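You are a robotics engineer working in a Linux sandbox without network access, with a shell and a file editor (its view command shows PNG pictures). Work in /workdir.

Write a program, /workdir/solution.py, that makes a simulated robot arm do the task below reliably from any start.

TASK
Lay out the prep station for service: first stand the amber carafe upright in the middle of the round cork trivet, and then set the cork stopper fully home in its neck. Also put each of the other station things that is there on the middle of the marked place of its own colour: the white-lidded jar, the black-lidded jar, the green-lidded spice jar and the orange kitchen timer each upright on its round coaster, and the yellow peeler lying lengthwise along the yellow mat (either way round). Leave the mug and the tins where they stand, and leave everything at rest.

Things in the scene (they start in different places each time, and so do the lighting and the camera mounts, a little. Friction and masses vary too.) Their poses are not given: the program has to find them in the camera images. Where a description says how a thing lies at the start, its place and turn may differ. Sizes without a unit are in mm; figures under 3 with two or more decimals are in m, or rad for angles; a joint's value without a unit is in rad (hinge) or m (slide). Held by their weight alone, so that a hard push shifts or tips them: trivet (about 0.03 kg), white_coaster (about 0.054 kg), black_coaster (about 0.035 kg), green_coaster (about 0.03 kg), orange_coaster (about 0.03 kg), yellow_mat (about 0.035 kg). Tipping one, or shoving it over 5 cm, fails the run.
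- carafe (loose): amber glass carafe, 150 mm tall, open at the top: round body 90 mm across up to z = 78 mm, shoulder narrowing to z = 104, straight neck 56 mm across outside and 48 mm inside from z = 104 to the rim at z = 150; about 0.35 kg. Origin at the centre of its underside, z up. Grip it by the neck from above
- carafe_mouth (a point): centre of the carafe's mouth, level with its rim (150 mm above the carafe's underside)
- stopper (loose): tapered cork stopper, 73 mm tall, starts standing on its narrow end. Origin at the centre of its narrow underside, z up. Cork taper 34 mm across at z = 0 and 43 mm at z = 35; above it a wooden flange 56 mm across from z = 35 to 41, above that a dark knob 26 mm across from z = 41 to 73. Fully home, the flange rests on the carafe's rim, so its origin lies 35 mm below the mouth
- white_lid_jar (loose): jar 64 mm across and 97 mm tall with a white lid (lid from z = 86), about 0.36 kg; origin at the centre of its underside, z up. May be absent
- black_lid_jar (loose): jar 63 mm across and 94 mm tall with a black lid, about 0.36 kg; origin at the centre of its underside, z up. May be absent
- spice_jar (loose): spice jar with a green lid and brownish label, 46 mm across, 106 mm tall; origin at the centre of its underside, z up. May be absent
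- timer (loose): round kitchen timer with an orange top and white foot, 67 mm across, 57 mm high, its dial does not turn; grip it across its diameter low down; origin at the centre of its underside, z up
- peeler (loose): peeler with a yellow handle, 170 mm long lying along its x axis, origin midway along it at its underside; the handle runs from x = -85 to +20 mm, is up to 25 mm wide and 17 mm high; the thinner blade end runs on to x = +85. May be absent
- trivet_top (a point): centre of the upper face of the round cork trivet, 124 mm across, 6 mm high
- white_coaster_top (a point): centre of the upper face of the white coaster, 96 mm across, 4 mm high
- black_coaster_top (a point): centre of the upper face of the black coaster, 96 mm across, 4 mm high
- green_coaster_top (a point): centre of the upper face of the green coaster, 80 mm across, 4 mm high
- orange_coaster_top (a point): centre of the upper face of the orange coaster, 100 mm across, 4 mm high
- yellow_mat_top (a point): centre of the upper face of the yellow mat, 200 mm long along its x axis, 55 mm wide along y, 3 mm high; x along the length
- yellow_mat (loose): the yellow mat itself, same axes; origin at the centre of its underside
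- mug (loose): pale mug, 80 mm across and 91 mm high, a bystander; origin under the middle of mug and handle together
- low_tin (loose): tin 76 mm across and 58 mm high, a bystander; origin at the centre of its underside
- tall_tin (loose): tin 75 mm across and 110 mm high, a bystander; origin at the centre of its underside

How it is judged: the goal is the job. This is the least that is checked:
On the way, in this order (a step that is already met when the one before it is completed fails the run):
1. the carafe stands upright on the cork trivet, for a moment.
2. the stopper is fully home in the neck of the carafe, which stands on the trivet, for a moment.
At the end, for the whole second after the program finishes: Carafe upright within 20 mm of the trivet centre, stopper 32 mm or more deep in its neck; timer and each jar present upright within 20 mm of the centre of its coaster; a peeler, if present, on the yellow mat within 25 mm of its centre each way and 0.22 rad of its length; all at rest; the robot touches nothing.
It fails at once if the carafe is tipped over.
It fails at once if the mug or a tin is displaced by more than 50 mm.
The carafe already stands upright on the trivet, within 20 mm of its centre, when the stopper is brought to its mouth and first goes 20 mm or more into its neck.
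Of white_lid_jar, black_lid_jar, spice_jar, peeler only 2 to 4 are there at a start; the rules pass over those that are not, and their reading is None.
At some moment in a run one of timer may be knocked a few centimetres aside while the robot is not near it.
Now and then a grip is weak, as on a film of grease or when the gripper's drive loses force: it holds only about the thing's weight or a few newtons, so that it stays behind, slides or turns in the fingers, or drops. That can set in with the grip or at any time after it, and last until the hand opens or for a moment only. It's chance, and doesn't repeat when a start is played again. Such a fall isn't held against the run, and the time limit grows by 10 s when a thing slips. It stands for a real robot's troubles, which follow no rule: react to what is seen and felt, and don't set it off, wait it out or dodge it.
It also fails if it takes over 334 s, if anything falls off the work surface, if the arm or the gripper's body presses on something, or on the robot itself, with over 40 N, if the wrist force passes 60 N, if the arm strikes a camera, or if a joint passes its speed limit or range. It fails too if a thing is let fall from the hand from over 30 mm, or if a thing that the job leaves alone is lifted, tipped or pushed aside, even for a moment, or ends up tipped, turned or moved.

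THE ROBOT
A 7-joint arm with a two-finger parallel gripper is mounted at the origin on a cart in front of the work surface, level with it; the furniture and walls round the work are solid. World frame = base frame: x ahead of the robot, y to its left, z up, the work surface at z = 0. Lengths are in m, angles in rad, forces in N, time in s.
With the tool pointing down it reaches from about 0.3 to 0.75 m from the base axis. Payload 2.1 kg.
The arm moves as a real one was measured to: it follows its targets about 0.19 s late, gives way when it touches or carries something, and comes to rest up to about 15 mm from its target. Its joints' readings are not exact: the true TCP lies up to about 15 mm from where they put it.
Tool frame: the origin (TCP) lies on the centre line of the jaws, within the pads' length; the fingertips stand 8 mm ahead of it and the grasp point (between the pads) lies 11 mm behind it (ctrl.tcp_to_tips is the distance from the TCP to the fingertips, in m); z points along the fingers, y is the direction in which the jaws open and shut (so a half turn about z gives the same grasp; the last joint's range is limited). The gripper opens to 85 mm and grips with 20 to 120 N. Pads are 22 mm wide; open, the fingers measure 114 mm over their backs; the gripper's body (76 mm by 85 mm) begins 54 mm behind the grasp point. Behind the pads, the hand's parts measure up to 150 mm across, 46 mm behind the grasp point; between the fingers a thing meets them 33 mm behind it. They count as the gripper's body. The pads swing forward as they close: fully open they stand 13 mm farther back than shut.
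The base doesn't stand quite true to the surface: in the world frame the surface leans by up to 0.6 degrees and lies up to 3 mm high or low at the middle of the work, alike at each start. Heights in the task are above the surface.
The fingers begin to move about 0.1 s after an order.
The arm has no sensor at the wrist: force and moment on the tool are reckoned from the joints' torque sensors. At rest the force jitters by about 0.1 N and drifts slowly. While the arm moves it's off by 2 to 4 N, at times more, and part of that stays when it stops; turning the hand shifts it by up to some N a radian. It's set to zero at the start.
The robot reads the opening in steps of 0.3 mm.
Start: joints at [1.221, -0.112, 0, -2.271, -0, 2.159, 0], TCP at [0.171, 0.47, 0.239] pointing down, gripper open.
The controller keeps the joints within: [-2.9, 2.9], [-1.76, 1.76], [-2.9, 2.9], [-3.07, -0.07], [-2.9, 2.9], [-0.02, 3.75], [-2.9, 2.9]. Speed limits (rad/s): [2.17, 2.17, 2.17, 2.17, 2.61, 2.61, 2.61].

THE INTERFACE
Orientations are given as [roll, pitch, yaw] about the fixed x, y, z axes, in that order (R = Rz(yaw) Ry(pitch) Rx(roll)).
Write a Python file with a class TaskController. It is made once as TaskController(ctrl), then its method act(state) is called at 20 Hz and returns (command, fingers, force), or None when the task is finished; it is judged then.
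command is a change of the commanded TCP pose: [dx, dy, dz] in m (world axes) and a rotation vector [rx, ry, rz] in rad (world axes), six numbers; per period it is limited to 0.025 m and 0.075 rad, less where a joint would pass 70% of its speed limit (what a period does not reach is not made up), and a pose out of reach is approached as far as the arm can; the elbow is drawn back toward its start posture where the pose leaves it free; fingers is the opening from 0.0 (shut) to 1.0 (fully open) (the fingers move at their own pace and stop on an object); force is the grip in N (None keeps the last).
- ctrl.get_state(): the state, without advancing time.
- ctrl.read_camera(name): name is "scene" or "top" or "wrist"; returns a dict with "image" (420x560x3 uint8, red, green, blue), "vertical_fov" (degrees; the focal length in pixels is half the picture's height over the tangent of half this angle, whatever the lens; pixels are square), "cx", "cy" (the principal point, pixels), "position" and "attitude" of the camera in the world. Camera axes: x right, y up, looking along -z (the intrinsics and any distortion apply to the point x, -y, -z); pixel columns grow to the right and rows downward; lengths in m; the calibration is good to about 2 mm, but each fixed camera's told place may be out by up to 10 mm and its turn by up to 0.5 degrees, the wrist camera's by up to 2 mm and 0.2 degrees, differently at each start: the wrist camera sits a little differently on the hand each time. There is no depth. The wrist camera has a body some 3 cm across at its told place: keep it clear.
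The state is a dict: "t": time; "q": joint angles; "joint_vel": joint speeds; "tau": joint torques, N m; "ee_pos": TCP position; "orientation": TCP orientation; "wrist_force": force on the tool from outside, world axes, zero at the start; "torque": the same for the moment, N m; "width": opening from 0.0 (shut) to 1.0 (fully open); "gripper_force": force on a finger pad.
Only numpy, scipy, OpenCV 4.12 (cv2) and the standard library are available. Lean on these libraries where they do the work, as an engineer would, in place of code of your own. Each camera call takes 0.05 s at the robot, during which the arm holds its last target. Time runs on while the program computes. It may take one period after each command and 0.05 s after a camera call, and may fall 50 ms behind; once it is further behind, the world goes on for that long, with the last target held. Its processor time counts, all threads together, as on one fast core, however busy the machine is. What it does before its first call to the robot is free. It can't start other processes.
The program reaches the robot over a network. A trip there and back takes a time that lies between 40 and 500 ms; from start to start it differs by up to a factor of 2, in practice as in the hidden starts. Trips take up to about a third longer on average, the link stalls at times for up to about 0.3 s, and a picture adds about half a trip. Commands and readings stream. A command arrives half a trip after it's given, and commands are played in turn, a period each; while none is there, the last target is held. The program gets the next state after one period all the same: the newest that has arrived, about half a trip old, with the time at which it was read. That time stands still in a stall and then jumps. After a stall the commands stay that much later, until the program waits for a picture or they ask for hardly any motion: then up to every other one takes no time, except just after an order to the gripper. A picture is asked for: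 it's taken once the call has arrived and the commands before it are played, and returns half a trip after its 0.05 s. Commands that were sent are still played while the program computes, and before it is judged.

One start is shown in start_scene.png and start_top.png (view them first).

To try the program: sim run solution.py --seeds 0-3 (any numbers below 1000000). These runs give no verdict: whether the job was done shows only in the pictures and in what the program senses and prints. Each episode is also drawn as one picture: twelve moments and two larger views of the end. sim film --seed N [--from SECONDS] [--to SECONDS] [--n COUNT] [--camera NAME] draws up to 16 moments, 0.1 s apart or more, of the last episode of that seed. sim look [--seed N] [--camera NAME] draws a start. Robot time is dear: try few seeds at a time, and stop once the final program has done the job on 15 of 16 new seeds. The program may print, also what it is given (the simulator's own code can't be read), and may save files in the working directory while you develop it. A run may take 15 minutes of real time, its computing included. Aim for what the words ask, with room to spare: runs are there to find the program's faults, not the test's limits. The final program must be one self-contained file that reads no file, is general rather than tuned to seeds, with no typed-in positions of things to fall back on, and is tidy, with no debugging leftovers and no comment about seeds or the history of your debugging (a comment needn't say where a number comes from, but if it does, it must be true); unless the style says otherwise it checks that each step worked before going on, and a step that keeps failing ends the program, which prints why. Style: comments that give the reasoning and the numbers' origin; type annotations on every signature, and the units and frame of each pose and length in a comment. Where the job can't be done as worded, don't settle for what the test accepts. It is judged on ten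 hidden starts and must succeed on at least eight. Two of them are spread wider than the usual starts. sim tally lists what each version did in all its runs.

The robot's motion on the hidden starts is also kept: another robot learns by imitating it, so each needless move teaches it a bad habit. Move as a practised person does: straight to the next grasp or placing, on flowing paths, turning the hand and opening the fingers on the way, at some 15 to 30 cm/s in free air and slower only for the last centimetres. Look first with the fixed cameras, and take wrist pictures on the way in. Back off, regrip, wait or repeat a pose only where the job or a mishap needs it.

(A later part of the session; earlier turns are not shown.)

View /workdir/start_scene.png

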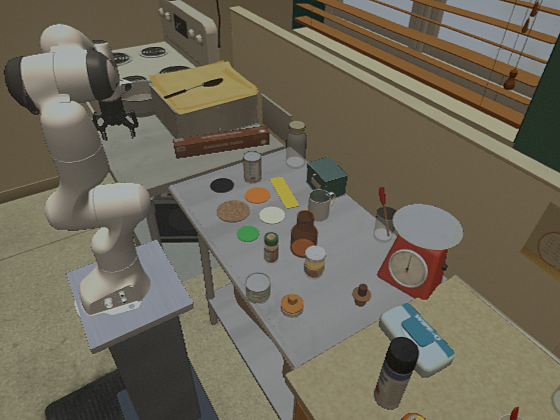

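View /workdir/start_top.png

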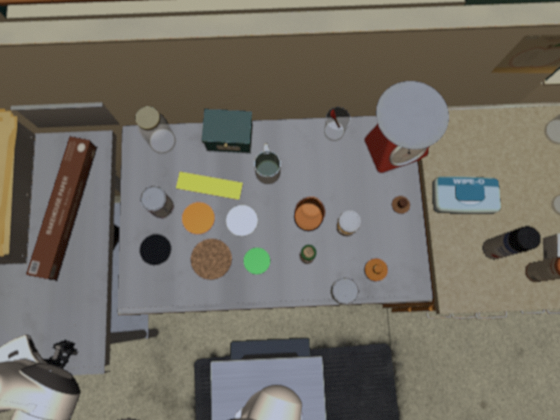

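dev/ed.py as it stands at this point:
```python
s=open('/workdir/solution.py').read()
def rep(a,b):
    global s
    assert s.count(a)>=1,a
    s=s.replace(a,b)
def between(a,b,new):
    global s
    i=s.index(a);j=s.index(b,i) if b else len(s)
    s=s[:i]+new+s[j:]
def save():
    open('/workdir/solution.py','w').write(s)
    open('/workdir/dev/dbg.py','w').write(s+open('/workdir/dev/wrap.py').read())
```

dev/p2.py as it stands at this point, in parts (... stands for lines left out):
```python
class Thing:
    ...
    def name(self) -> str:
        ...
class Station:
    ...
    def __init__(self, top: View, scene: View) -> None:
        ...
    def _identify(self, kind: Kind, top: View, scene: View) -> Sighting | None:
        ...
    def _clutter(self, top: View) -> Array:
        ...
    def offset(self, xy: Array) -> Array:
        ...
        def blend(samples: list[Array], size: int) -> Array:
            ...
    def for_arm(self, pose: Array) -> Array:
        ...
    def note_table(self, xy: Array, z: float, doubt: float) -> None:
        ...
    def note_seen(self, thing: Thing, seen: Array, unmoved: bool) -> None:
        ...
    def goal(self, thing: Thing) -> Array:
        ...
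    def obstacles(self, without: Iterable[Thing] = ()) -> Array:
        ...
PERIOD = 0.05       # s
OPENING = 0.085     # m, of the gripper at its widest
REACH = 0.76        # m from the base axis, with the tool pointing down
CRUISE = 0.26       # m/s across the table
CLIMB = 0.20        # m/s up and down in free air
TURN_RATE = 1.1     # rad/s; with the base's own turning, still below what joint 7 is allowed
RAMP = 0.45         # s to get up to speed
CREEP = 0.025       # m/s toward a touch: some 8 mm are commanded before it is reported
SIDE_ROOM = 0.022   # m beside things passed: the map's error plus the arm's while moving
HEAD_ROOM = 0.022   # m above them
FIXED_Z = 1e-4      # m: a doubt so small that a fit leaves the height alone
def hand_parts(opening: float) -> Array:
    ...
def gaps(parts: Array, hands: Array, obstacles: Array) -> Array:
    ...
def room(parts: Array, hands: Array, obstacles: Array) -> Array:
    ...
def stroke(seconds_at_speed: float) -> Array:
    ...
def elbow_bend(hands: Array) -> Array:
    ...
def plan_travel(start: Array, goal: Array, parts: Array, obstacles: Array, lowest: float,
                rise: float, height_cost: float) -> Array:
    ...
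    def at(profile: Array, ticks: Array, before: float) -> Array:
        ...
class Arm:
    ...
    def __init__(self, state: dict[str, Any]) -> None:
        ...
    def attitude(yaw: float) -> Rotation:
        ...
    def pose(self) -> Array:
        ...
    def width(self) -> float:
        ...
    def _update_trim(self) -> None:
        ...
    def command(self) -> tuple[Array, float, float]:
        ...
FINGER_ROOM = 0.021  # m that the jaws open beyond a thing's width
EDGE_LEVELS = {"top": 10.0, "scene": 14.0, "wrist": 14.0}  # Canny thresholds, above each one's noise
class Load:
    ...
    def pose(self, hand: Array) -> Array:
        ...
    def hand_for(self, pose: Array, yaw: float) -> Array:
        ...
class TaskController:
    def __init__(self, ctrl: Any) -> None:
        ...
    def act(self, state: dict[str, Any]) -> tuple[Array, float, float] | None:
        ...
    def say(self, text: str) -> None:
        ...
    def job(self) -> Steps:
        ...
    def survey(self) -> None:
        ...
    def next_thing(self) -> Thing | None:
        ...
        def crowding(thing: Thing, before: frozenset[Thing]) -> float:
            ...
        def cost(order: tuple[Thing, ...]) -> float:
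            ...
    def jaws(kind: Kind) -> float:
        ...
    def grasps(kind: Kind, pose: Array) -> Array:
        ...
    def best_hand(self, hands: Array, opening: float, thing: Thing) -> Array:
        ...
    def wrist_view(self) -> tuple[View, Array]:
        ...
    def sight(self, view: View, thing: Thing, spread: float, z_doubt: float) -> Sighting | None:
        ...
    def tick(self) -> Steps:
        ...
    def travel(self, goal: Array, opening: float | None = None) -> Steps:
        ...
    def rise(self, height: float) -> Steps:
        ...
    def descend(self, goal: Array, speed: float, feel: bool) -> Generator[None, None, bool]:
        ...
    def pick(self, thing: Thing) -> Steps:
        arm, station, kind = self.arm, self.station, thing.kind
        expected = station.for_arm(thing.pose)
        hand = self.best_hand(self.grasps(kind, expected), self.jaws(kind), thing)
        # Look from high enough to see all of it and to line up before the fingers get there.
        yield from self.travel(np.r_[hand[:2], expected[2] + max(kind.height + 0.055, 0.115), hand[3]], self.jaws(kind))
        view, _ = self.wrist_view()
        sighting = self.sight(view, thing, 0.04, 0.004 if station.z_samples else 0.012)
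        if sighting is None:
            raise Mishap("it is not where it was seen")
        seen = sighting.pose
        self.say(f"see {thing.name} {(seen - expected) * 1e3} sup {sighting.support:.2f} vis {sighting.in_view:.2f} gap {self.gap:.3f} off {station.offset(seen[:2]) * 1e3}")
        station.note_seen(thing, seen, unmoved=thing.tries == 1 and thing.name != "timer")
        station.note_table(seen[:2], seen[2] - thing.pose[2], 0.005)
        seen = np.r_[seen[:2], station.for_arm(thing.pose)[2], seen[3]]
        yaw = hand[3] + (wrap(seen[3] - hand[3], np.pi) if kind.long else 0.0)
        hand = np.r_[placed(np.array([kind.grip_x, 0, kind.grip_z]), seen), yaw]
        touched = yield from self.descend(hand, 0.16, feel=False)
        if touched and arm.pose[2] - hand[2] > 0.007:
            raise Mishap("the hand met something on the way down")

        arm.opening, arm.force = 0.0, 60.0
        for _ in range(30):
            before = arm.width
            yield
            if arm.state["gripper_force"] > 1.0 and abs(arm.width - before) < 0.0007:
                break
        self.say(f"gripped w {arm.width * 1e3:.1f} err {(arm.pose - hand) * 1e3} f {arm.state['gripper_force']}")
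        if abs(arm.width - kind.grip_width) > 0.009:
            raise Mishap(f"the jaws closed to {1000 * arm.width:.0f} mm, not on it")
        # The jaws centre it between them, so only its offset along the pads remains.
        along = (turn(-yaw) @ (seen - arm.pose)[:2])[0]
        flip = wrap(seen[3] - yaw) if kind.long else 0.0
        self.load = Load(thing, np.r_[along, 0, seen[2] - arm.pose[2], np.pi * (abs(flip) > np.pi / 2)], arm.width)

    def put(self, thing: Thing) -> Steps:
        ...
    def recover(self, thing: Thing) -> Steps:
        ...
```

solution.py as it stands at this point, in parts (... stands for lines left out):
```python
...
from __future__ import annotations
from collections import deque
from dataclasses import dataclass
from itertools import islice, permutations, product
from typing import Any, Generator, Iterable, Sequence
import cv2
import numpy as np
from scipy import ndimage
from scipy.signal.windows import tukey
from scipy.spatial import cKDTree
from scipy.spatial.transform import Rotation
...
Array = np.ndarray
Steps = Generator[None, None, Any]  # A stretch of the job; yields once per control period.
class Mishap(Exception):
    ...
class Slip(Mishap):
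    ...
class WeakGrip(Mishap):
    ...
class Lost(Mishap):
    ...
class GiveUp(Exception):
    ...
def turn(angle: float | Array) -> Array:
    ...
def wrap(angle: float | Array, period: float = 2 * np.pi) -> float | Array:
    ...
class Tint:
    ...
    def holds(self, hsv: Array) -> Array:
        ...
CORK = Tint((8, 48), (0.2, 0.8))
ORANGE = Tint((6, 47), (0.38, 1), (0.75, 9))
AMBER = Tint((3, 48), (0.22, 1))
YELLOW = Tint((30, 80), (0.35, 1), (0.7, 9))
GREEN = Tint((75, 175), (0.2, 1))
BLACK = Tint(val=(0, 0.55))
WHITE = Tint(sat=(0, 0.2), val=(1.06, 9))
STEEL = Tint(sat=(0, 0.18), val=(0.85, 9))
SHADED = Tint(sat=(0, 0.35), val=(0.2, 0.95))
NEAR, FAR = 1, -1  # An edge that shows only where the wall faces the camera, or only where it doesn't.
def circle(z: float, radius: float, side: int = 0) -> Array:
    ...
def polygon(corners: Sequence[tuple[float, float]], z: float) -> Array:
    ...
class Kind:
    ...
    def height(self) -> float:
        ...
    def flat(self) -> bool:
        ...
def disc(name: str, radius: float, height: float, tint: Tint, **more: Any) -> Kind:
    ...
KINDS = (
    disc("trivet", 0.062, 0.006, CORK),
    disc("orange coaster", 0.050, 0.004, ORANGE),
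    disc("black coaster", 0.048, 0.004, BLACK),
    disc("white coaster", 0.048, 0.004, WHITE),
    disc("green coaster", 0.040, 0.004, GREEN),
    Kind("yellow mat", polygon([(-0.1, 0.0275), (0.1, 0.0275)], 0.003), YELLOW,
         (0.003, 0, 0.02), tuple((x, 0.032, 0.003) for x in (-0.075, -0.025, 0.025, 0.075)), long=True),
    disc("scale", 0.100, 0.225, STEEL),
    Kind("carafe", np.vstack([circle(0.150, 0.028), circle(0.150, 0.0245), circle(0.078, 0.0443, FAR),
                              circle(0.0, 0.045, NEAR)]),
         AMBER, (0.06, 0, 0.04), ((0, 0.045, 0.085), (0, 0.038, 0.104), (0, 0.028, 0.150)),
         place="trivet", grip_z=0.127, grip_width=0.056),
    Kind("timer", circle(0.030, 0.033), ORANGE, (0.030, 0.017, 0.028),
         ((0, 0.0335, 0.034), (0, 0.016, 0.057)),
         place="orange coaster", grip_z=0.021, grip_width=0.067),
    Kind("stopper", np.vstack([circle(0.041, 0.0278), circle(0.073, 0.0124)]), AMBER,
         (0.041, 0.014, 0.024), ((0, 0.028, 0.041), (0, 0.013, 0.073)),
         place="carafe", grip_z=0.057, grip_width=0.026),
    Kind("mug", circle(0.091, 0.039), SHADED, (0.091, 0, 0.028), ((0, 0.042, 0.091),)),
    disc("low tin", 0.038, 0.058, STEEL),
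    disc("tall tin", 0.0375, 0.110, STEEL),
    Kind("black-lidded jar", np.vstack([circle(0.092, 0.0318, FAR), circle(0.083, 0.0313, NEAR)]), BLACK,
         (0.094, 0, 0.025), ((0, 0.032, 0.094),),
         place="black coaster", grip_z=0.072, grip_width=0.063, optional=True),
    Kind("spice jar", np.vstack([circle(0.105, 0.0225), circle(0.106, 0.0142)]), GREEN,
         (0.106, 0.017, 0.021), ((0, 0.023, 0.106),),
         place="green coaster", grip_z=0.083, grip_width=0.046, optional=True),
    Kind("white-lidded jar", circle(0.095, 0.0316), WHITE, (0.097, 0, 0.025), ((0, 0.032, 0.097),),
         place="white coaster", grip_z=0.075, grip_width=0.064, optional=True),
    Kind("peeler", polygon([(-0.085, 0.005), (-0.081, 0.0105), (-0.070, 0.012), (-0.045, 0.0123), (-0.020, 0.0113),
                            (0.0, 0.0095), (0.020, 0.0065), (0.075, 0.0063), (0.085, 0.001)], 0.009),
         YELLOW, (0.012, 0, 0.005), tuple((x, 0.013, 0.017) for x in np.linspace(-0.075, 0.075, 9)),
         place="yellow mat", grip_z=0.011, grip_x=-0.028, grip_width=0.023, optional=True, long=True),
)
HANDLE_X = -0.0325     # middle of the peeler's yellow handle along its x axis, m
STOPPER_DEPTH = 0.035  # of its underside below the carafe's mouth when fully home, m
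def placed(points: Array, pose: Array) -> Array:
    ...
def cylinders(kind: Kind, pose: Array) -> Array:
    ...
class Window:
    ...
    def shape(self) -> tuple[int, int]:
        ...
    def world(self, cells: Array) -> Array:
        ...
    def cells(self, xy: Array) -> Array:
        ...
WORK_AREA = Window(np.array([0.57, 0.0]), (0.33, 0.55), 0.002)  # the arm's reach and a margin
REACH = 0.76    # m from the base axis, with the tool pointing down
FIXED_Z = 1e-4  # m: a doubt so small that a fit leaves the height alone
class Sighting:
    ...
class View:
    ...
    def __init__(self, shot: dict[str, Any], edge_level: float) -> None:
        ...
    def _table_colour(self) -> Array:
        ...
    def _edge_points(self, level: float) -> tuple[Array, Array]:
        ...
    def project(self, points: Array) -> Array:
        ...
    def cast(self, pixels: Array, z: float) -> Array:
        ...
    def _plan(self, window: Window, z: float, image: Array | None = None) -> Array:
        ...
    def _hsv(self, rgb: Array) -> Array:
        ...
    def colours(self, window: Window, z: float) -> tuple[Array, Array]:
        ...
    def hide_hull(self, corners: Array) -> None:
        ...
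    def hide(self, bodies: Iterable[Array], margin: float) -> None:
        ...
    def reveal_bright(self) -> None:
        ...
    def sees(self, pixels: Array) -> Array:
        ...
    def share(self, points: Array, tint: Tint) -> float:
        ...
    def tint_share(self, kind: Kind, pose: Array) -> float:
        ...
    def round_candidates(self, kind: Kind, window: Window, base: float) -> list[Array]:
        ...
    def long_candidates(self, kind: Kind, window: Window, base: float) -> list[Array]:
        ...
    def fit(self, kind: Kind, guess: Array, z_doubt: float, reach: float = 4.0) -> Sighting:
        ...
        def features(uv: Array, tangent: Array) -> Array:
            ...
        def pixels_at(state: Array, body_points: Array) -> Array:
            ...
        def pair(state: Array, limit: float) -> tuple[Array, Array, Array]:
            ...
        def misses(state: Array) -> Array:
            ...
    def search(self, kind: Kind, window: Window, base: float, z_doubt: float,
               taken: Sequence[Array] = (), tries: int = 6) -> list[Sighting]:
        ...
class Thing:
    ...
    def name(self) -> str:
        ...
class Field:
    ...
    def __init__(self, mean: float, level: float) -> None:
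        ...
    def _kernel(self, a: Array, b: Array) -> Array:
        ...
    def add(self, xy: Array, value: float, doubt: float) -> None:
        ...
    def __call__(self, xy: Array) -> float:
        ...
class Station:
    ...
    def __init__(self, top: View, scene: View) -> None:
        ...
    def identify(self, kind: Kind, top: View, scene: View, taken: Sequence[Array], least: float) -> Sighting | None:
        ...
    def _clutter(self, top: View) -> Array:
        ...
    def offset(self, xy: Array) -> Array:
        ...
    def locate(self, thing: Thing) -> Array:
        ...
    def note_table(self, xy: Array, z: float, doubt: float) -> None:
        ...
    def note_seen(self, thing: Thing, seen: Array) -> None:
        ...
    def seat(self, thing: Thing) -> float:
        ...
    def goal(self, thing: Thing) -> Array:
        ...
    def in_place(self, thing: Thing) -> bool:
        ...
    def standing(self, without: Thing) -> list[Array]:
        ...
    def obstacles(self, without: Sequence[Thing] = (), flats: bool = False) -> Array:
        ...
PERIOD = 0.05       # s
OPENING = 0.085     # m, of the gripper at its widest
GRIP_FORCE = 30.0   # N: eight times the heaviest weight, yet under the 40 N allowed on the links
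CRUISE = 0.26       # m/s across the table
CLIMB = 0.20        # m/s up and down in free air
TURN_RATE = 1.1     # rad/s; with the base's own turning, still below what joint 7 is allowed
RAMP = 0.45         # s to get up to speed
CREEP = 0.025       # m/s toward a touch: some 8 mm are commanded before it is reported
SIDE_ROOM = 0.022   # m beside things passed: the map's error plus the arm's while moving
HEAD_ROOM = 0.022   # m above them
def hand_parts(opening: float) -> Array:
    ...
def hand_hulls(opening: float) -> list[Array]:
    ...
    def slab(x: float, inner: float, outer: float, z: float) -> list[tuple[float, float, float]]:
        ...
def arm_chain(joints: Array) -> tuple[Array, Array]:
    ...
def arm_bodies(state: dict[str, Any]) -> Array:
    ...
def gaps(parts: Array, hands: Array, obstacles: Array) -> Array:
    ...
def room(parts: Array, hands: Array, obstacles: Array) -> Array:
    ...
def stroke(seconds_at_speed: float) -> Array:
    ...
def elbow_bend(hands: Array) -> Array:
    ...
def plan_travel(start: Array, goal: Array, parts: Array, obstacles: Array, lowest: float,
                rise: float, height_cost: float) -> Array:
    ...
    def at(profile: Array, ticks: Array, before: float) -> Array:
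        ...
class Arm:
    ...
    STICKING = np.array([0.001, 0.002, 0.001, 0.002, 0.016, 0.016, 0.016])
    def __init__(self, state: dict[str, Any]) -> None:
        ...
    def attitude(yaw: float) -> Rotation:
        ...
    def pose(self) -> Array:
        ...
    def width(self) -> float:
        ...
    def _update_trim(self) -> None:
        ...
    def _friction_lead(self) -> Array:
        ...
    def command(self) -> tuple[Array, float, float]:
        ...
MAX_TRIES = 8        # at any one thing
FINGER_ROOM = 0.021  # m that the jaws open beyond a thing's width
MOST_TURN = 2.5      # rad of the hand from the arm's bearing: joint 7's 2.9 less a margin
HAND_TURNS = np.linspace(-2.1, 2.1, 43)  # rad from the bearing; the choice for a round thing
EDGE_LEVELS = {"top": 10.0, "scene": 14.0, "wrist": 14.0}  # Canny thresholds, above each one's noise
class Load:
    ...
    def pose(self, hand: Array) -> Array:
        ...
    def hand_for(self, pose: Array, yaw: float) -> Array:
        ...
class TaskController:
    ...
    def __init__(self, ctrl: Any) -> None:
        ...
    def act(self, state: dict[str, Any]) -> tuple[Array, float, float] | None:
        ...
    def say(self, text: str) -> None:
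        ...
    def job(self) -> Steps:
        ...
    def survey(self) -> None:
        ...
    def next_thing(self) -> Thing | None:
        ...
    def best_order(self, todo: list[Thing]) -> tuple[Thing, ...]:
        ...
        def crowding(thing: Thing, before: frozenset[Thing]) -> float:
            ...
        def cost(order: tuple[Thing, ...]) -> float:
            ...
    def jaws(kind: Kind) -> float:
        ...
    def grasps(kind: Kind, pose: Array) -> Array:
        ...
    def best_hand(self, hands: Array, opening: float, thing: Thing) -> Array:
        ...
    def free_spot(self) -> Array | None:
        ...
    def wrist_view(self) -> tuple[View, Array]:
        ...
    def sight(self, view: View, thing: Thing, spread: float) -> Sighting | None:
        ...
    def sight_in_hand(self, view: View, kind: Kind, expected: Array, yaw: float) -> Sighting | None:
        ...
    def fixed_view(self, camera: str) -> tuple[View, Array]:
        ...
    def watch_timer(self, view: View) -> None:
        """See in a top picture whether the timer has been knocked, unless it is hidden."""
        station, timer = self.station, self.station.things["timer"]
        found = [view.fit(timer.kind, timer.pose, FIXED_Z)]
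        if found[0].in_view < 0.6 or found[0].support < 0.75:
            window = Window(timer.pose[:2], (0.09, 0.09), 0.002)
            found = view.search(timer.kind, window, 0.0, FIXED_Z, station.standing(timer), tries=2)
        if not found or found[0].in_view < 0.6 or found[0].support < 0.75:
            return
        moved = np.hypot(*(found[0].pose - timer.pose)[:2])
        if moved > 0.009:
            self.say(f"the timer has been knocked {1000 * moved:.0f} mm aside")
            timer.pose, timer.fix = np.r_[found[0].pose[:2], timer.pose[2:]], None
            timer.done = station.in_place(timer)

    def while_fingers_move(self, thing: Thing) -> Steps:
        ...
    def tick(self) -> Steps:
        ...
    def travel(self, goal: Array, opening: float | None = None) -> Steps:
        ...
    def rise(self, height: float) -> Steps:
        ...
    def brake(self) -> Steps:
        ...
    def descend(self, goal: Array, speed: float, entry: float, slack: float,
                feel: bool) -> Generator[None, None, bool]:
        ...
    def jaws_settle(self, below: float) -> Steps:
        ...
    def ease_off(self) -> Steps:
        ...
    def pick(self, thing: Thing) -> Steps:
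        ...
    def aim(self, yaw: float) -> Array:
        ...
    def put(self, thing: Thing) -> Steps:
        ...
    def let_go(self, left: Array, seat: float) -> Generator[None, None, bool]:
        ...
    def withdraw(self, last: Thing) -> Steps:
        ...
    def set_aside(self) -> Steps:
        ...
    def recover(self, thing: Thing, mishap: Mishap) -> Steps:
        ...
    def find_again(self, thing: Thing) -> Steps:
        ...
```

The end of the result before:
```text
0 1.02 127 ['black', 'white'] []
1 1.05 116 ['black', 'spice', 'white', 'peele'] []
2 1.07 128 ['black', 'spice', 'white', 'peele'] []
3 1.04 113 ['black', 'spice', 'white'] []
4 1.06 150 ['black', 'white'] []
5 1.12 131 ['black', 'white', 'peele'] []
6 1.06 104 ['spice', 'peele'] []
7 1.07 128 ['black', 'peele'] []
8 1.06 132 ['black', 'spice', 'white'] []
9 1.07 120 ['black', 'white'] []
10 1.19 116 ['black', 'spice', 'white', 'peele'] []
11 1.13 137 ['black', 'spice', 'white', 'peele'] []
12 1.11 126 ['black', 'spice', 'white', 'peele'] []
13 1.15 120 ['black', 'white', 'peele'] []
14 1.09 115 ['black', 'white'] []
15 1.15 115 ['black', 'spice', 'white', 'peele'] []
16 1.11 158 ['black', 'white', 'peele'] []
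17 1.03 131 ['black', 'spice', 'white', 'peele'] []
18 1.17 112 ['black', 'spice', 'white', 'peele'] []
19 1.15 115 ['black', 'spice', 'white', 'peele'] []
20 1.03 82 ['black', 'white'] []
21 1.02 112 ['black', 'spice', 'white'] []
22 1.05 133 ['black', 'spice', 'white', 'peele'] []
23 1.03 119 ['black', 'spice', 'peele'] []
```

```bash
cd /workdir/dev; cat >> wrap.py <<'E'
    def sight(s,view,thing,spread):
        e=s.station.locate(thing); r=super().sight(view,thing,spread)
        s.say(f"   see {thing.name} "+(f"{(r.pose-e)*1e3} sup {r.support:.2f} vis {r.in_view:.2f}" if r else f"NONE {spread}")); return r
    def sight_in_hand(s,view,kind,e,yaw):
        r=super().sight_in_hand(view,kind,e,yaw)
        s.say("   hand "+(f"{(r.pose-e)*1e3} sup {r.support:.2f}" if r else "NONE")); return r
    def descend(s,goal,*a,**k):
        r=yield from super().descend(goal,*a,**k)
        s.say(f"   down {r} {(s.arm.pose-goal)*1e3}"); return r
    def let_go(s,left,seat):
        t=s.load.thing; r=yield from super().let_go(left,seat)
        s.say(f"   OFF {t.name} {(s.station.locate(t)-s.station.goal(t))*1e3}"); return r
E
python3 - <<'E'
from ed import *
rep("timer.pose, timer.fix = np.r_[found[0].pose[:2], timer.pose[2:]], None","timer.pose, timer.fix = found[0].pose, None")
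save()
# variant that feeds the program a false low pad-force reading, to exercise the set-aside branch
open('weak.py','w').write(open('dbg.py').read()+'''
_B2=TaskController
class TaskController(_B2):
    def act(s,st):
        s.__dict__.setdefault('cnt',{})
        if s.load and s.load.thing.tries==1:
            n=s.load.thing.name; s.cnt[n]=s.cnt.get(n,0)+1
            if s.cnt[n]>{'carafe':7,'stopper':25,'peeler':20,'spice jar':22}.get(n,999): st=dict(st,gripper_force=14.)
        return super().act(st)
''')
E
cd ..; (sim run dev/weak.py --seeds 17 > w.txt 2>&1 &  sim run dev/dbg.py --seeds 18,19,2 > o.txt 2>&1; wait); cat w.txt o.txt
```

```text
seed 17: ran (90.82 s, 0.92 s of it while the program computed)
  peaks (forces smoothed over 0.04 s; joint_speed as a share of its limit): {'wrist_N': 22.87, 'joint_speed': 0.44}
  printed:
    run 11
       0.0 s  to be placed: carafe, timer, stopper, black-lidded jar, spice jar, white-lidded jar, peeler
       4.6 s     see carafe [ 12.2 -12.5   0.2  -0. ] sup 0.88 vis 1.00
       5.8 s     down False [ 0.6 -1.2  7.1 -0.6]
       6.7 s  carafe: the grip has gone weak; setting it down to grip it anew
       7.6 s     down True [ 0.4 -1.  -0.4 -0.7]
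       8.1 s     hand [1.8 2.1 1.7 0. ] sup 0.71
       8.1 s     OFF carafe [ 109. -305.   -6.   -0.]
       9.9 s     see carafe [-0.2 -2.3  0.4 -0. ] sup 0.86 vis 1.00
      11.1 s     down False [-0.6  0.1  7.4 -2.3]
      11.8 s  carafe: the grip has gone weak; setting it down to grip it anew
      13.7 s     down True [  0.2  -0.8 -15.5  -4.9]
      14.2 s     hand NONE
      14.2 s     OFF carafe [ 109.5 -307.1   -6.    -0. ]
      16.2 s     see carafe [ 2.   5.2  0.5 -0. ] sup 0.88 vis 1.00
      17.4 s     down False [-0.5  0.4  8.6 -5. ]
      19.9 s     hand [ 0.7  2.1  2.9 -0. ] sup 0.84
      19.9 s     see trivet [ 5.6  1.5 -0.  -0. ] sup 1.00 vis 0.45
      21.1 s     down True [ 2.2 -1.   0.8  2.4]
      21.3 s  the timer has been knocked 51 mm aside
      21.6 s     hand [ 0.2 -0.8 -0.3 -0. ] sup 0.82
      21.6 s     OFF carafe [ 2.4 -1.9 -0.   0. ]
      21.6 s  the carafe is in place
      24.4 s     see stopper [-0.9 -1.7 -1.2  0. ] sup 0.96 vis 1.00
      25.6 s     down False [-0.5  1.5  6.4 -0. ]
      28.3 s     hand [ 1.4  2.2 -2.   0. ] sup 0.72
      28.3 s     see carafe [ 1.3 -2.9  0.5 -0. ] sup 0.94 vis 0.48
      30.3 s     down True [ 0.2  0.6 -0.2 -0.3]
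      31.0 s     hand [ 1.5  1.1 -1.5  0. ] sup 0.80
      31.0 s     OFF stopper [1.7 1.8 0.  0. ]
      31.0 s  the stopper is in place
      34.5 s     see spice jar [-0.6 -1.5 -1.1  0. ] sup 0.90 vis 1.00
      35.7 s     down False [-0.9 -0.1  6.6 -1.5]
      37.3 s  spice jar: the grip has gone weak; setting it down to grip it anew
      38.7 s     down True [  1.1  -5.1  -2.  -11.7]
      39.2 s     hand [ 1.8  1.9  1.6 -0. ] sup 0.87
      39.2 s     OFF spice jar [ -52.8 -301.1   -5.6   -0. ]
      40.3 s     see spice jar [-0.5 -1.2 -1.2  0. ] sup 0.89 vis 1.00
      41.5 s     down False [-1.5  1.1  4.1  1.4]
      43.9 s     hand [ 0.8  0.9  0.4 -0. ] sup 0.86
      43.9 s     see green coaster [ 0.8 -1.3 -0.  -0. ] sup 1.00 vis 0.64
      45.2 s     down True [ 2.7  0.5 -0.1  5.2]
      45.7 s     hand [ 0.4  0.5  0.1 -0. ] sup 0.89
      45.7 s     OFF spice jar [3.  0.9 0.  0. ]
      45.7 s  the spice jar is in place
      48.1 s     see white-lidded jar [-2.2  0.2 -0.1 -0. ] sup 0.66 vis 1.00
      49.4 s     down False [3.8 0.7 4.7 0.1]
      52.3 s     hand [ 3.6  3.9  2.6 -0. ] sup 0.97
      52.3 s     see white coaster [-0.1  0.7 -0.1  0. ] sup 1.00 vis 0.64
      53.6 s     down True [ 1.4 -0.8 -0.3  0.9]
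      54.1 s     hand [ 0.8 -0.1 -0.1  0. ] sup 0.93
      54.1 s     OFF white-lidded jar [ 2.2 -0.9  0.   0. ]
      54.1 s  the white-lidded jar is in place
      56.8 s     see peeler [ 1.2 -0.6  0.2 -4.9] sup 0.86 vis 1.00
      58.3 s     down False [-3.1  1.2  6.9  0.4]
      59.8 s  peeler: the grip has gone weak; setting it down to grip it anew
      61.0 s     down True [ 6.6 -3.  -0.5  3.6]
      61.4 s     hand [-0.4  0.6  0.1 -3.8] sup 0.73
      61.4 s     OFF peeler [ -80.1 -119.1   -3.7 3360.4]
      63.9 s     see peeler [ -0.8  -1.    0.2 -15.7] sup 0.88 vis 1.00
      65.2 s     down False [-1.5 -2.6  6.6 -6.6]
      67.0 s     hand [-0.2 -0.1  0.1  4.2] sup 0.89
      67.0 s     see yellow mat [ 2.3 -0.2  0.4 35.9] sup 0.91 vis 0.48
      68.5 s     down True [3.5 1.8 1.2 7.9]
      69.0 s     hand [ 1.   2.2  0.1 10.7] sup 0.69
      69.0 s     OFF peeler [   4.7    3.9    0.1 3160.2]
      69.0 s  the peeler is in place
      72.4 s     see black-lidded jar [-1.9 -0.1  0.9 -0. ] sup 0.91 vis 1.00
      73.6 s     down False [ 3.4 -2.7  4.1  6.9]
      76.5 s     hand [ 0.8  0.5  2.8 -0. ] sup 0.88
      76.5 s     see black coaster [-0.2  0.7 -0.1 -0. ] sup 1.00 vis 0.61
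      77.8 s     down True [ 0.8 -2.5  0.4  1.2]
      78.3 s     hand [-0.  -0.7 -1.1  0. ] sup 0.76
      78.3 s     OFF black-lidded jar [ 0.7 -3.2 -0.   0. ]
      78.3 s  the black-lidded jar is in place
      81.0 s     see timer [-1.  -3.1 -0.2  0. ] sup 0.97 vis 1.00
      82.2 s     down False [-2.6  1.8  5.2  0.4]
      85.9 s     hand [ 1.7  1.2 -1.1  0. ] sup 0.88
      85.9 s     see orange coaster [-1.   0.3 -0.1 -0. ] sup 1.00 vis 0.58
      87.4 s     down True [0.9 1.6 0.  6.8]
      87.8 s     hand [ 1.   0.4  0.3 -0. ] sup 0.88
      87.8 s     OFF timer [1.9 2.1 0.  0. ]
      87.8 s  the timer is in place
      88.9 s  the station is laid out
seed 17 drawn, picture: /workdir/pics/film_39_17.png
1 run
seed 18: ran (76.78 s, 0.98 s of it while the program computed)
  peaks (forces smoothed over 0.04 s; joint_speed as a share of its limit): {'wrist_N': 18.22, 'joint_speed': 0.47}
  printed:
    run 10
       0.0 s  to be placed: carafe, timer, stopper, black-lidded jar, spice jar, white-lidded jar, peeler
       5.8 s     see carafe [  0.2 -16.9   0.9  -0. ] sup 0.85 vis 1.00
       7.2 s     down False [ 0.6 -1.5  8.  -7. ]
       8.2 s  carafe: the grip has gone weak; setting it down to grip it anew
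       8.5 s  carafe: it slipped in the fingers
       9.5 s     see carafe [-2.9  1.9  1.8 -0. ] sup 0.86 vis 1.00
      10.6 s     down False [-0.4 -0.6  6.6 -3.1]
      13.8 s     hand [ 0.6  1.   3.1 -0. ] sup 0.81
      13.8 s     see trivet [ 4.3 -0.6 -0.  -0. ] sup 1.00 vis 0.50
      15.1 s     down True [ 1.1 -0.3  1.1 -1. ]
      15.6 s     hand [ 0.1 -0.4  0.2 -0. ] sup 0.80
      15.6 s     OFF carafe [ 1.2 -0.7  0.   0. ]
      15.6 s  the carafe is in place
      17.5 s     see stopper [-0.8  0.7 -1.3  0. ] sup 0.96 vis 1.00
      18.7 s     down False [-1.   1.7  5.3  1.1]
      19.4 s  stopper: the grip has gone weak; setting it down to grip it anew
      20.8 s     down True [-4.7  2.5 -6.4 -0.1]
      21.3 s     hand [ 4.5  3.   3.8 -0. ] sup 0.80
      21.3 s     OFF stopper [ -72.1 -121.6 -120.9    0. ]
      22.3 s     see stopper [-1.4 -1.3  0.3 -0. ] sup 0.95 vis 1.00
      23.4 s     down False [-0.6  2.7  6.  -2.7]
      25.6 s     hand [ 1.   1.3 -2.1 -0. ] sup 0.76
      25.6 s     see carafe [ 0.2 -3.4  0.3 -0. ] sup 0.79 vis 0.42
      27.6 s     down True [ 1.3 -0.1 -0.   7.1]
      27.7 s  the timer has been knocked 58 mm aside
      28.1 s     hand [ 0.5 -0.3 -0.5 -0. ] sup 0.80
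      28.1 s     OFF stopper [ 1.8 -0.4  0.   0. ]
      28.1 s  the stopper is in place
      30.0 s     see white-lidded jar [-2.2 -0.5  1.9 -0. ] sup 0.77 vis 1.00
      31.2 s     down False [ 0.9  1.6  6.1 -0.9]
      34.5 s     hand [ 4.7  1.9  1.1 -0. ] sup 0.97
      34.5 s     see white coaster [ 1.3  3.2 -0.1 -0. ] sup 1.00 vis 0.62
      35.8 s     down True [0.4 0.5 2.7 4.3]
      36.3 s     hand [ 0.2  0.9 -0.5  0. ] sup 0.98
      36.3 s     OFF white-lidded jar [0.6 1.5 0.  0. ]
      36.3 s  the white-lidded jar is in place
      39.5 s     see peeler [ 3.4 -2.1  0.1  1.1] sup 0.87 vis 1.00
      40.8 s     down False [-2.9  2.5  8.9  5.2]
      44.0 s     hand [  1.5  -2.2   0.1 -17.4] sup 0.58
      44.0 s     see yellow mat [-0.9 -0.3 -0.1  5.3] sup 0.87 vis 0.50
      45.9 s     down True [ 1.8 -3.  -0.4  5. ]
      46.5 s     hand [ 1.1 -0.5  0.1 -9.3] sup 0.51
      46.5 s     OFF peeler [ 2.8 -3.6 -0.  -4.4]
      46.5 s  the peeler is in place
      49.8 s     see spice jar [-2.3 -2.6 -2.5  0. ] sup 0.90 vis 1.00
      51.0 s     down False [-0.9 -0.6  8.  -2.3]
      53.6 s     hand [ 0.5  0.8 -0.5  0. ] sup 0.91
      53.6 s     see green coaster [-0.9 -0.5 -0.1  0. ] sup 1.00 vis 0.67
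      55.0 s     down True [-1.2 -0.7 -1.4 -3.9]
      55.5 s     hand [-0. -0. -0. -0.] sup 0.91
      55.5 s     OFF spice jar [-1.2 -0.8 -0.   0. ]
      55.5 s  the spice jar is in place
      58.1 s     see black-lidded jar [-3.3 -1.3 -0.2 -0. ] sup 0.91 vis 1.00
      59.2 s     down False [ 0.9 -1.4  8.1 -1.3]
      62.7 s     hand [-0.1  1.5  1.9 -0. ] sup 0.88
      62.7 s     see black coaster [ 0.5  1.1 -0.1 -0. ] sup 1.00 vis 0.59
      64.0 s     down True [ 1.4 -2.   1.3  0.4]
      64.5 s     hand [ 0.6 -1.3 -1.8  0. ] sup 0.77
      64.5 s     OFF black-lidded jar [ 2.  -3.3  0.   0. ]
      64.5 s  the black-lidded jar is in place
      67.1 s     see timer [ 1.3 -0.3  0.6  0. ] sup 0.98 vis 1.00
      68.5 s     down False [-2.6  1.1  4.4 -0.2]
      71.9 s     hand [ 0.4  1.  -0.2  0. ] sup 0.91
      71.9 s     see orange coaster [-0.   2.8 -0.2  0. ] sup 0.95 vis 0.61
      73.4 s     down True [ 0.2  1.2 -1.1  3. ]
      73.7 s     hand [ 1.3  0.4 -0.2  0. ] sup 0.88
      73.7 s     OFF timer [1.5 1.6 0.  0. ]
      73.7 s  the timer is in place
      74.9 s  the station is laid out
seed 19: ran (72.45 s, 1.08 s of it while the program computed)
  peaks (forces smoothed over 0.04 s; joint_speed as a share of its limit): {'wrist_N': 24.58, 'joint_speed': 0.55}
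  printed:
    run 12
       0.0 s  to be placed: carafe, timer, stopper, black-lidded jar, spice jar, white-lidded jar, peeler
       6.0 s     see carafe [ -7.1 -22.2  -0.8  -0. ] sup 0.82 vis 1.00
       7.4 s     down False [ 0.1 -5.2  6.5 -1.7]
      10.6 s     hand [ 2.9  1.3  2.2 -0. ] sup 0.71
      10.6 s     see trivet [ 4.9  1.3 -0.1 -0. ] sup 1.00 vis 0.52
      11.8 s     down True [ 0.7 -3.7 -1.7  0.8]
      12.4 s     hand [-1.1 -1.7  0.5 -0. ] sup 0.79
      12.4 s     OFF carafe [-0.4 -5.4  0.   0. ]
      12.4 s  the carafe is in place
      15.2 s     see stopper [-4.  -1.4 -1.2  0. ] sup 0.95 vis 1.00
      16.4 s     down False [ 0.8 -0.4  3.8 -4.1]
      16.5 s  the timer has been knocked 53 mm aside
      19.3 s     hand [ 2.  -1.3 -1.6  0. ] sup 0.80
      19.3 s     see carafe [-1.3 -4.6  0.7 -0. ] sup 0.87 vis 0.60
      21.4 s     down True [ 0.8  1.  -0.6  5.5]
      21.9 s     hand [ 1.1  0.1 -0.2 -0. ] sup 0.83
      21.9 s     OFF stopper [1.9 1.1 0.  0. ]
      21.9 s  the stopper is in place
      24.2 s     see black-lidded jar [-0.1 -1.2 -2.1  0. ] sup 0.95 vis 1.00
      25.4 s     down False [-1.   1.5  7.7  0.4]
      28.4 s     hand [-0.4 -0.5  1.5 -0. ] sup 0.81
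      28.4 s     see black coaster [ 1.2 -0.6 -0.1 -0. ] sup 1.00 vis 0.55
      29.7 s     down True [ 1.1 -0.5  2.8  1. ]
      30.1 s     hand [ 0.7 -0.6 -1.4  0. ] sup 0.73
      30.1 s     OFF black-lidded jar [ 1.8 -1.   0.   0. ]
      30.1 s  the black-lidded jar is in place
      32.4 s     see spice jar [ 0.9 -0.7 -1.7  0. ] sup 0.91 vis 1.00
      33.5 s     down False [2.5 0.6 8.5 1.1]
      36.5 s     hand [ 0.1 -0.9 -0.1 -0. ] sup 0.86
      36.5 s     see green coaster [-0.   2.3 -0.1  0. ] sup 1.00 vis 0.70
      37.8 s     down True [ 1.2 -1.2 -0.   0.4]
      38.3 s     hand [ 0.9  0.1 -0.2 -0. ] sup 0.90
      38.3 s     OFF spice jar [ 2.1 -1.1  0.   0. ]
      38.3 s  the spice jar is in place
      40.8 s     see white-lidded jar [-4.5  0.6  1.4 -0. ] sup 0.84 vis 1.00
      42.0 s     down False [-0.   2.   7.5 -0.9]
      44.9 s     hand [ 0.8  0.2 -1.   0. ] sup 0.79
      44.9 s     see white coaster [ 2.  -0.9 -0.  -0. ] sup 1.00 vis 0.55
      46.0 s     down True [1.  0.5 0.9 2.6]
      46.5 s     hand [ 3.5 -1.5  0.5 -0. ] sup 0.98
      46.5 s     OFF white-lidded jar [ 4.5 -1.   0.1  0. ]
      46.5 s  the white-lidded jar is in place
      49.0 s     see peeler [-1.1 -0.   0.1 -6.4] sup 0.80 vis 1.00
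      50.1 s     down True [ 4.4  0.6 40.1 -4.9]
      50.2 s  peeler: the hand met something on the way down
      51.8 s     see peeler [-0.1 -0.2  0.1  1.6] sup 0.80 vis 1.00
      53.2 s     down True [ 1.4 -0.1 13.6  5.8]
      53.3 s  peeler: the hand met something on the way down
      55.0 s     see peeler [ -0.6  -0.3   0.2 -17.2] sup 0.83 vis 1.00
      56.5 s     down False [-1.   0.1  8.2 -5.5]
      59.2 s     hand [ -0.8   2.4   0.1 -18.1] sup 0.83
      59.2 s     see yellow mat [-0.9  0.1 -0.   0.4] sup 1.00 vis 0.36
      60.5 s     down True [-0.1  1.   1.2 -3.6]
      60.9 s     hand [ 0.4 -0.2 -0.  11. ] sup 0.76
      60.9 s     OFF peeler [    0.2     0.8     0.  -3134.2]
      60.9 s  the peeler is in place
      62.9 s     see timer [-1.4  2.1 -0.2  0. ] sup 0.98 vis 1.00
      64.2 s     down False [-1.6  0.1  6.7 15.1]
      67.7 s     hand [-1.5  0.8 -0.8  0. ] sup 0.80
      67.7 s     see orange coaster [-0.1  2.6 -0.1  0. ] sup 1.00 vis 0.56
      69.1 s     down True [-0.   0.9  0.1 -0.7]
      69.4 s     hand [ 0.5  0.1  0.4 -0. ] sup 0.86
      69.4 s     OFF timer [0.5 1.1 0.  0. ]
      69.4 s  the timer is in place
      70.5 s  the station is laid out
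seed 2: ran (60.82 s, 1.01 s of it while the program computed)
  peaks (forces smoothed over 0.04 s; joint_speed as a share of its limit): {'wrist_N': 19.18, 'joint_speed': 0.52}
  printed:
    run 13
       0.0 s  to be placed: carafe, timer, stopper, black-lidded jar, spice jar, white-lidded jar
       5.7 s     see carafe [-8.2 -6.  -3.   0. ] sup 0.79 vis 1.00
       6.9 s     down False [ 0.6 -2.   8.1  0.1]
       9.6 s     hand [0.7 1.1 3.4 0. ] sup 0.77
       9.6 s     see trivet [ 4.6 -3.  -0.   0. ] sup 1.00 vis 0.50
      11.1 s     down True [ 0.8 -3.5  1.1  1.2]
      11.6 s     hand [ 0.3 -0.1 -2.1 -0. ] sup 0.83
      11.6 s     OFF carafe [ 1.1 -3.6 -0.   0. ]
      11.6 s  the carafe is in place
      13.7 s     see stopper [-0.3 -1.1 -1.1  0. ] sup 0.97 vis 1.00
      14.8 s     down False [0.7 0.2 7.5 0.4]
      17.1 s     hand [ 2.7  1.4 -2.4  0. ] sup 0.79
      17.1 s     see carafe [-0.4 -3.5  0.3 -0. ] sup 0.77 vis 0.58
      19.8 s     down True [ 1.5  1.8 -2.3  1.5]
      20.5 s     hand [ 0.2 -0.1 -0.5 -0. ] sup 0.83
      20.5 s     OFF stopper [ 1.7  1.6 -0.   0. ]
      20.5 s  the stopper is in place
      22.3 s     see black-lidded jar [ 1.  -0.6 -1.8  0. ] sup 0.89 vis 1.00
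      23.5 s     down False [-0.5  3.5  4.  -2.5]
      26.4 s     hand [0.5 1.2 4.3 0. ] sup 0.71
      26.4 s     see black coaster [ 1.  -0.1 -0.  -0. ] sup 1.00 vis 0.55
      27.8 s     down True [2.2 1.6 7.7 3.3]
      28.3 s     hand [ 1.2 -0.4 -4.2  0. ] sup 0.70
      28.3 s     OFF black-lidded jar [ 3.3  1.3 -0.   0. ]
      28.3 s  the black-lidded jar is in place
      30.5 s     see white-lidded jar [-2.3 -0.8  2.9 -0. ] sup 0.58 vis 1.00
      31.8 s     down False [1.8 1.9 6.9 1.5]
      34.7 s     hand [ 3.6  1.2  2.  -0. ] sup 0.94
      34.7 s     see white coaster [ 0.8  1.6 -0.1  0. ] sup 1.00 vis 0.58
      36.1 s     down True [2.8 1.9 0.3 0.4]
      36.6 s     hand [ 0.7  0.1 -0.1  0. ] sup 0.96
      36.6 s     OFF white-lidded jar [ 3.6  2.  -0.   0. ]
      36.6 s  the white-lidded jar is in place
      40.5 s     see spice jar [ 0.5  0.  -1.8  0. ] sup 0.88 vis 1.00
      41.9 s     down False [ 0.6 -0.1  7.  -6.7]
      45.0 s     hand [ 1.7  0.9  0.7 -0. ] sup 0.90
      45.0 s     see green coaster [ 0.2 -0.5 -0.1  0. ] sup 1.00 vis 0.69
      46.5 s     down True [ 1.1 -1.2 -0.6  1.3]
      46.6 s  the timer has been knocked 48 mm aside
      47.0 s     hand [-0.3  0.5  0.3 -0. ] sup 0.89
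      47.0 s     OFF spice jar [ 0.7 -0.7  0.   0. ]
      47.0 s  the spice jar is in place
      50.0 s     see timer [ 0.  -3.   2.4 -0. ] sup 0.98 vis 1.00
      51.2 s     down False [-3.1  0.6  8.8 -0.4]
      55.9 s     hand [-0.2  1.8  2.4 -0. ] sup 0.79
      55.9 s     see orange coaster [ 0.5  0.5 -0.1  0. ] sup 1.00 vis 0.56
      57.3 s     down True [-1.5 -0.6 -1.9  1.4]
      57.6 s     hand [ 0.9  0.7  0.  -0. ] sup 0.84
      57.6 s     OFF timer [-0.6  0.2  0.   0. ]
      57.6 s  the timer is in place
      58.8 s  the station is laid out
seed 2 drawn, picture: /workdir/pics/film_41_2.png
seed 18 drawn, picture: /workdir/pics/film_41_18.png
seed 19 drawn, picture: /workdir/pics/film_41_19.png
3 run
```

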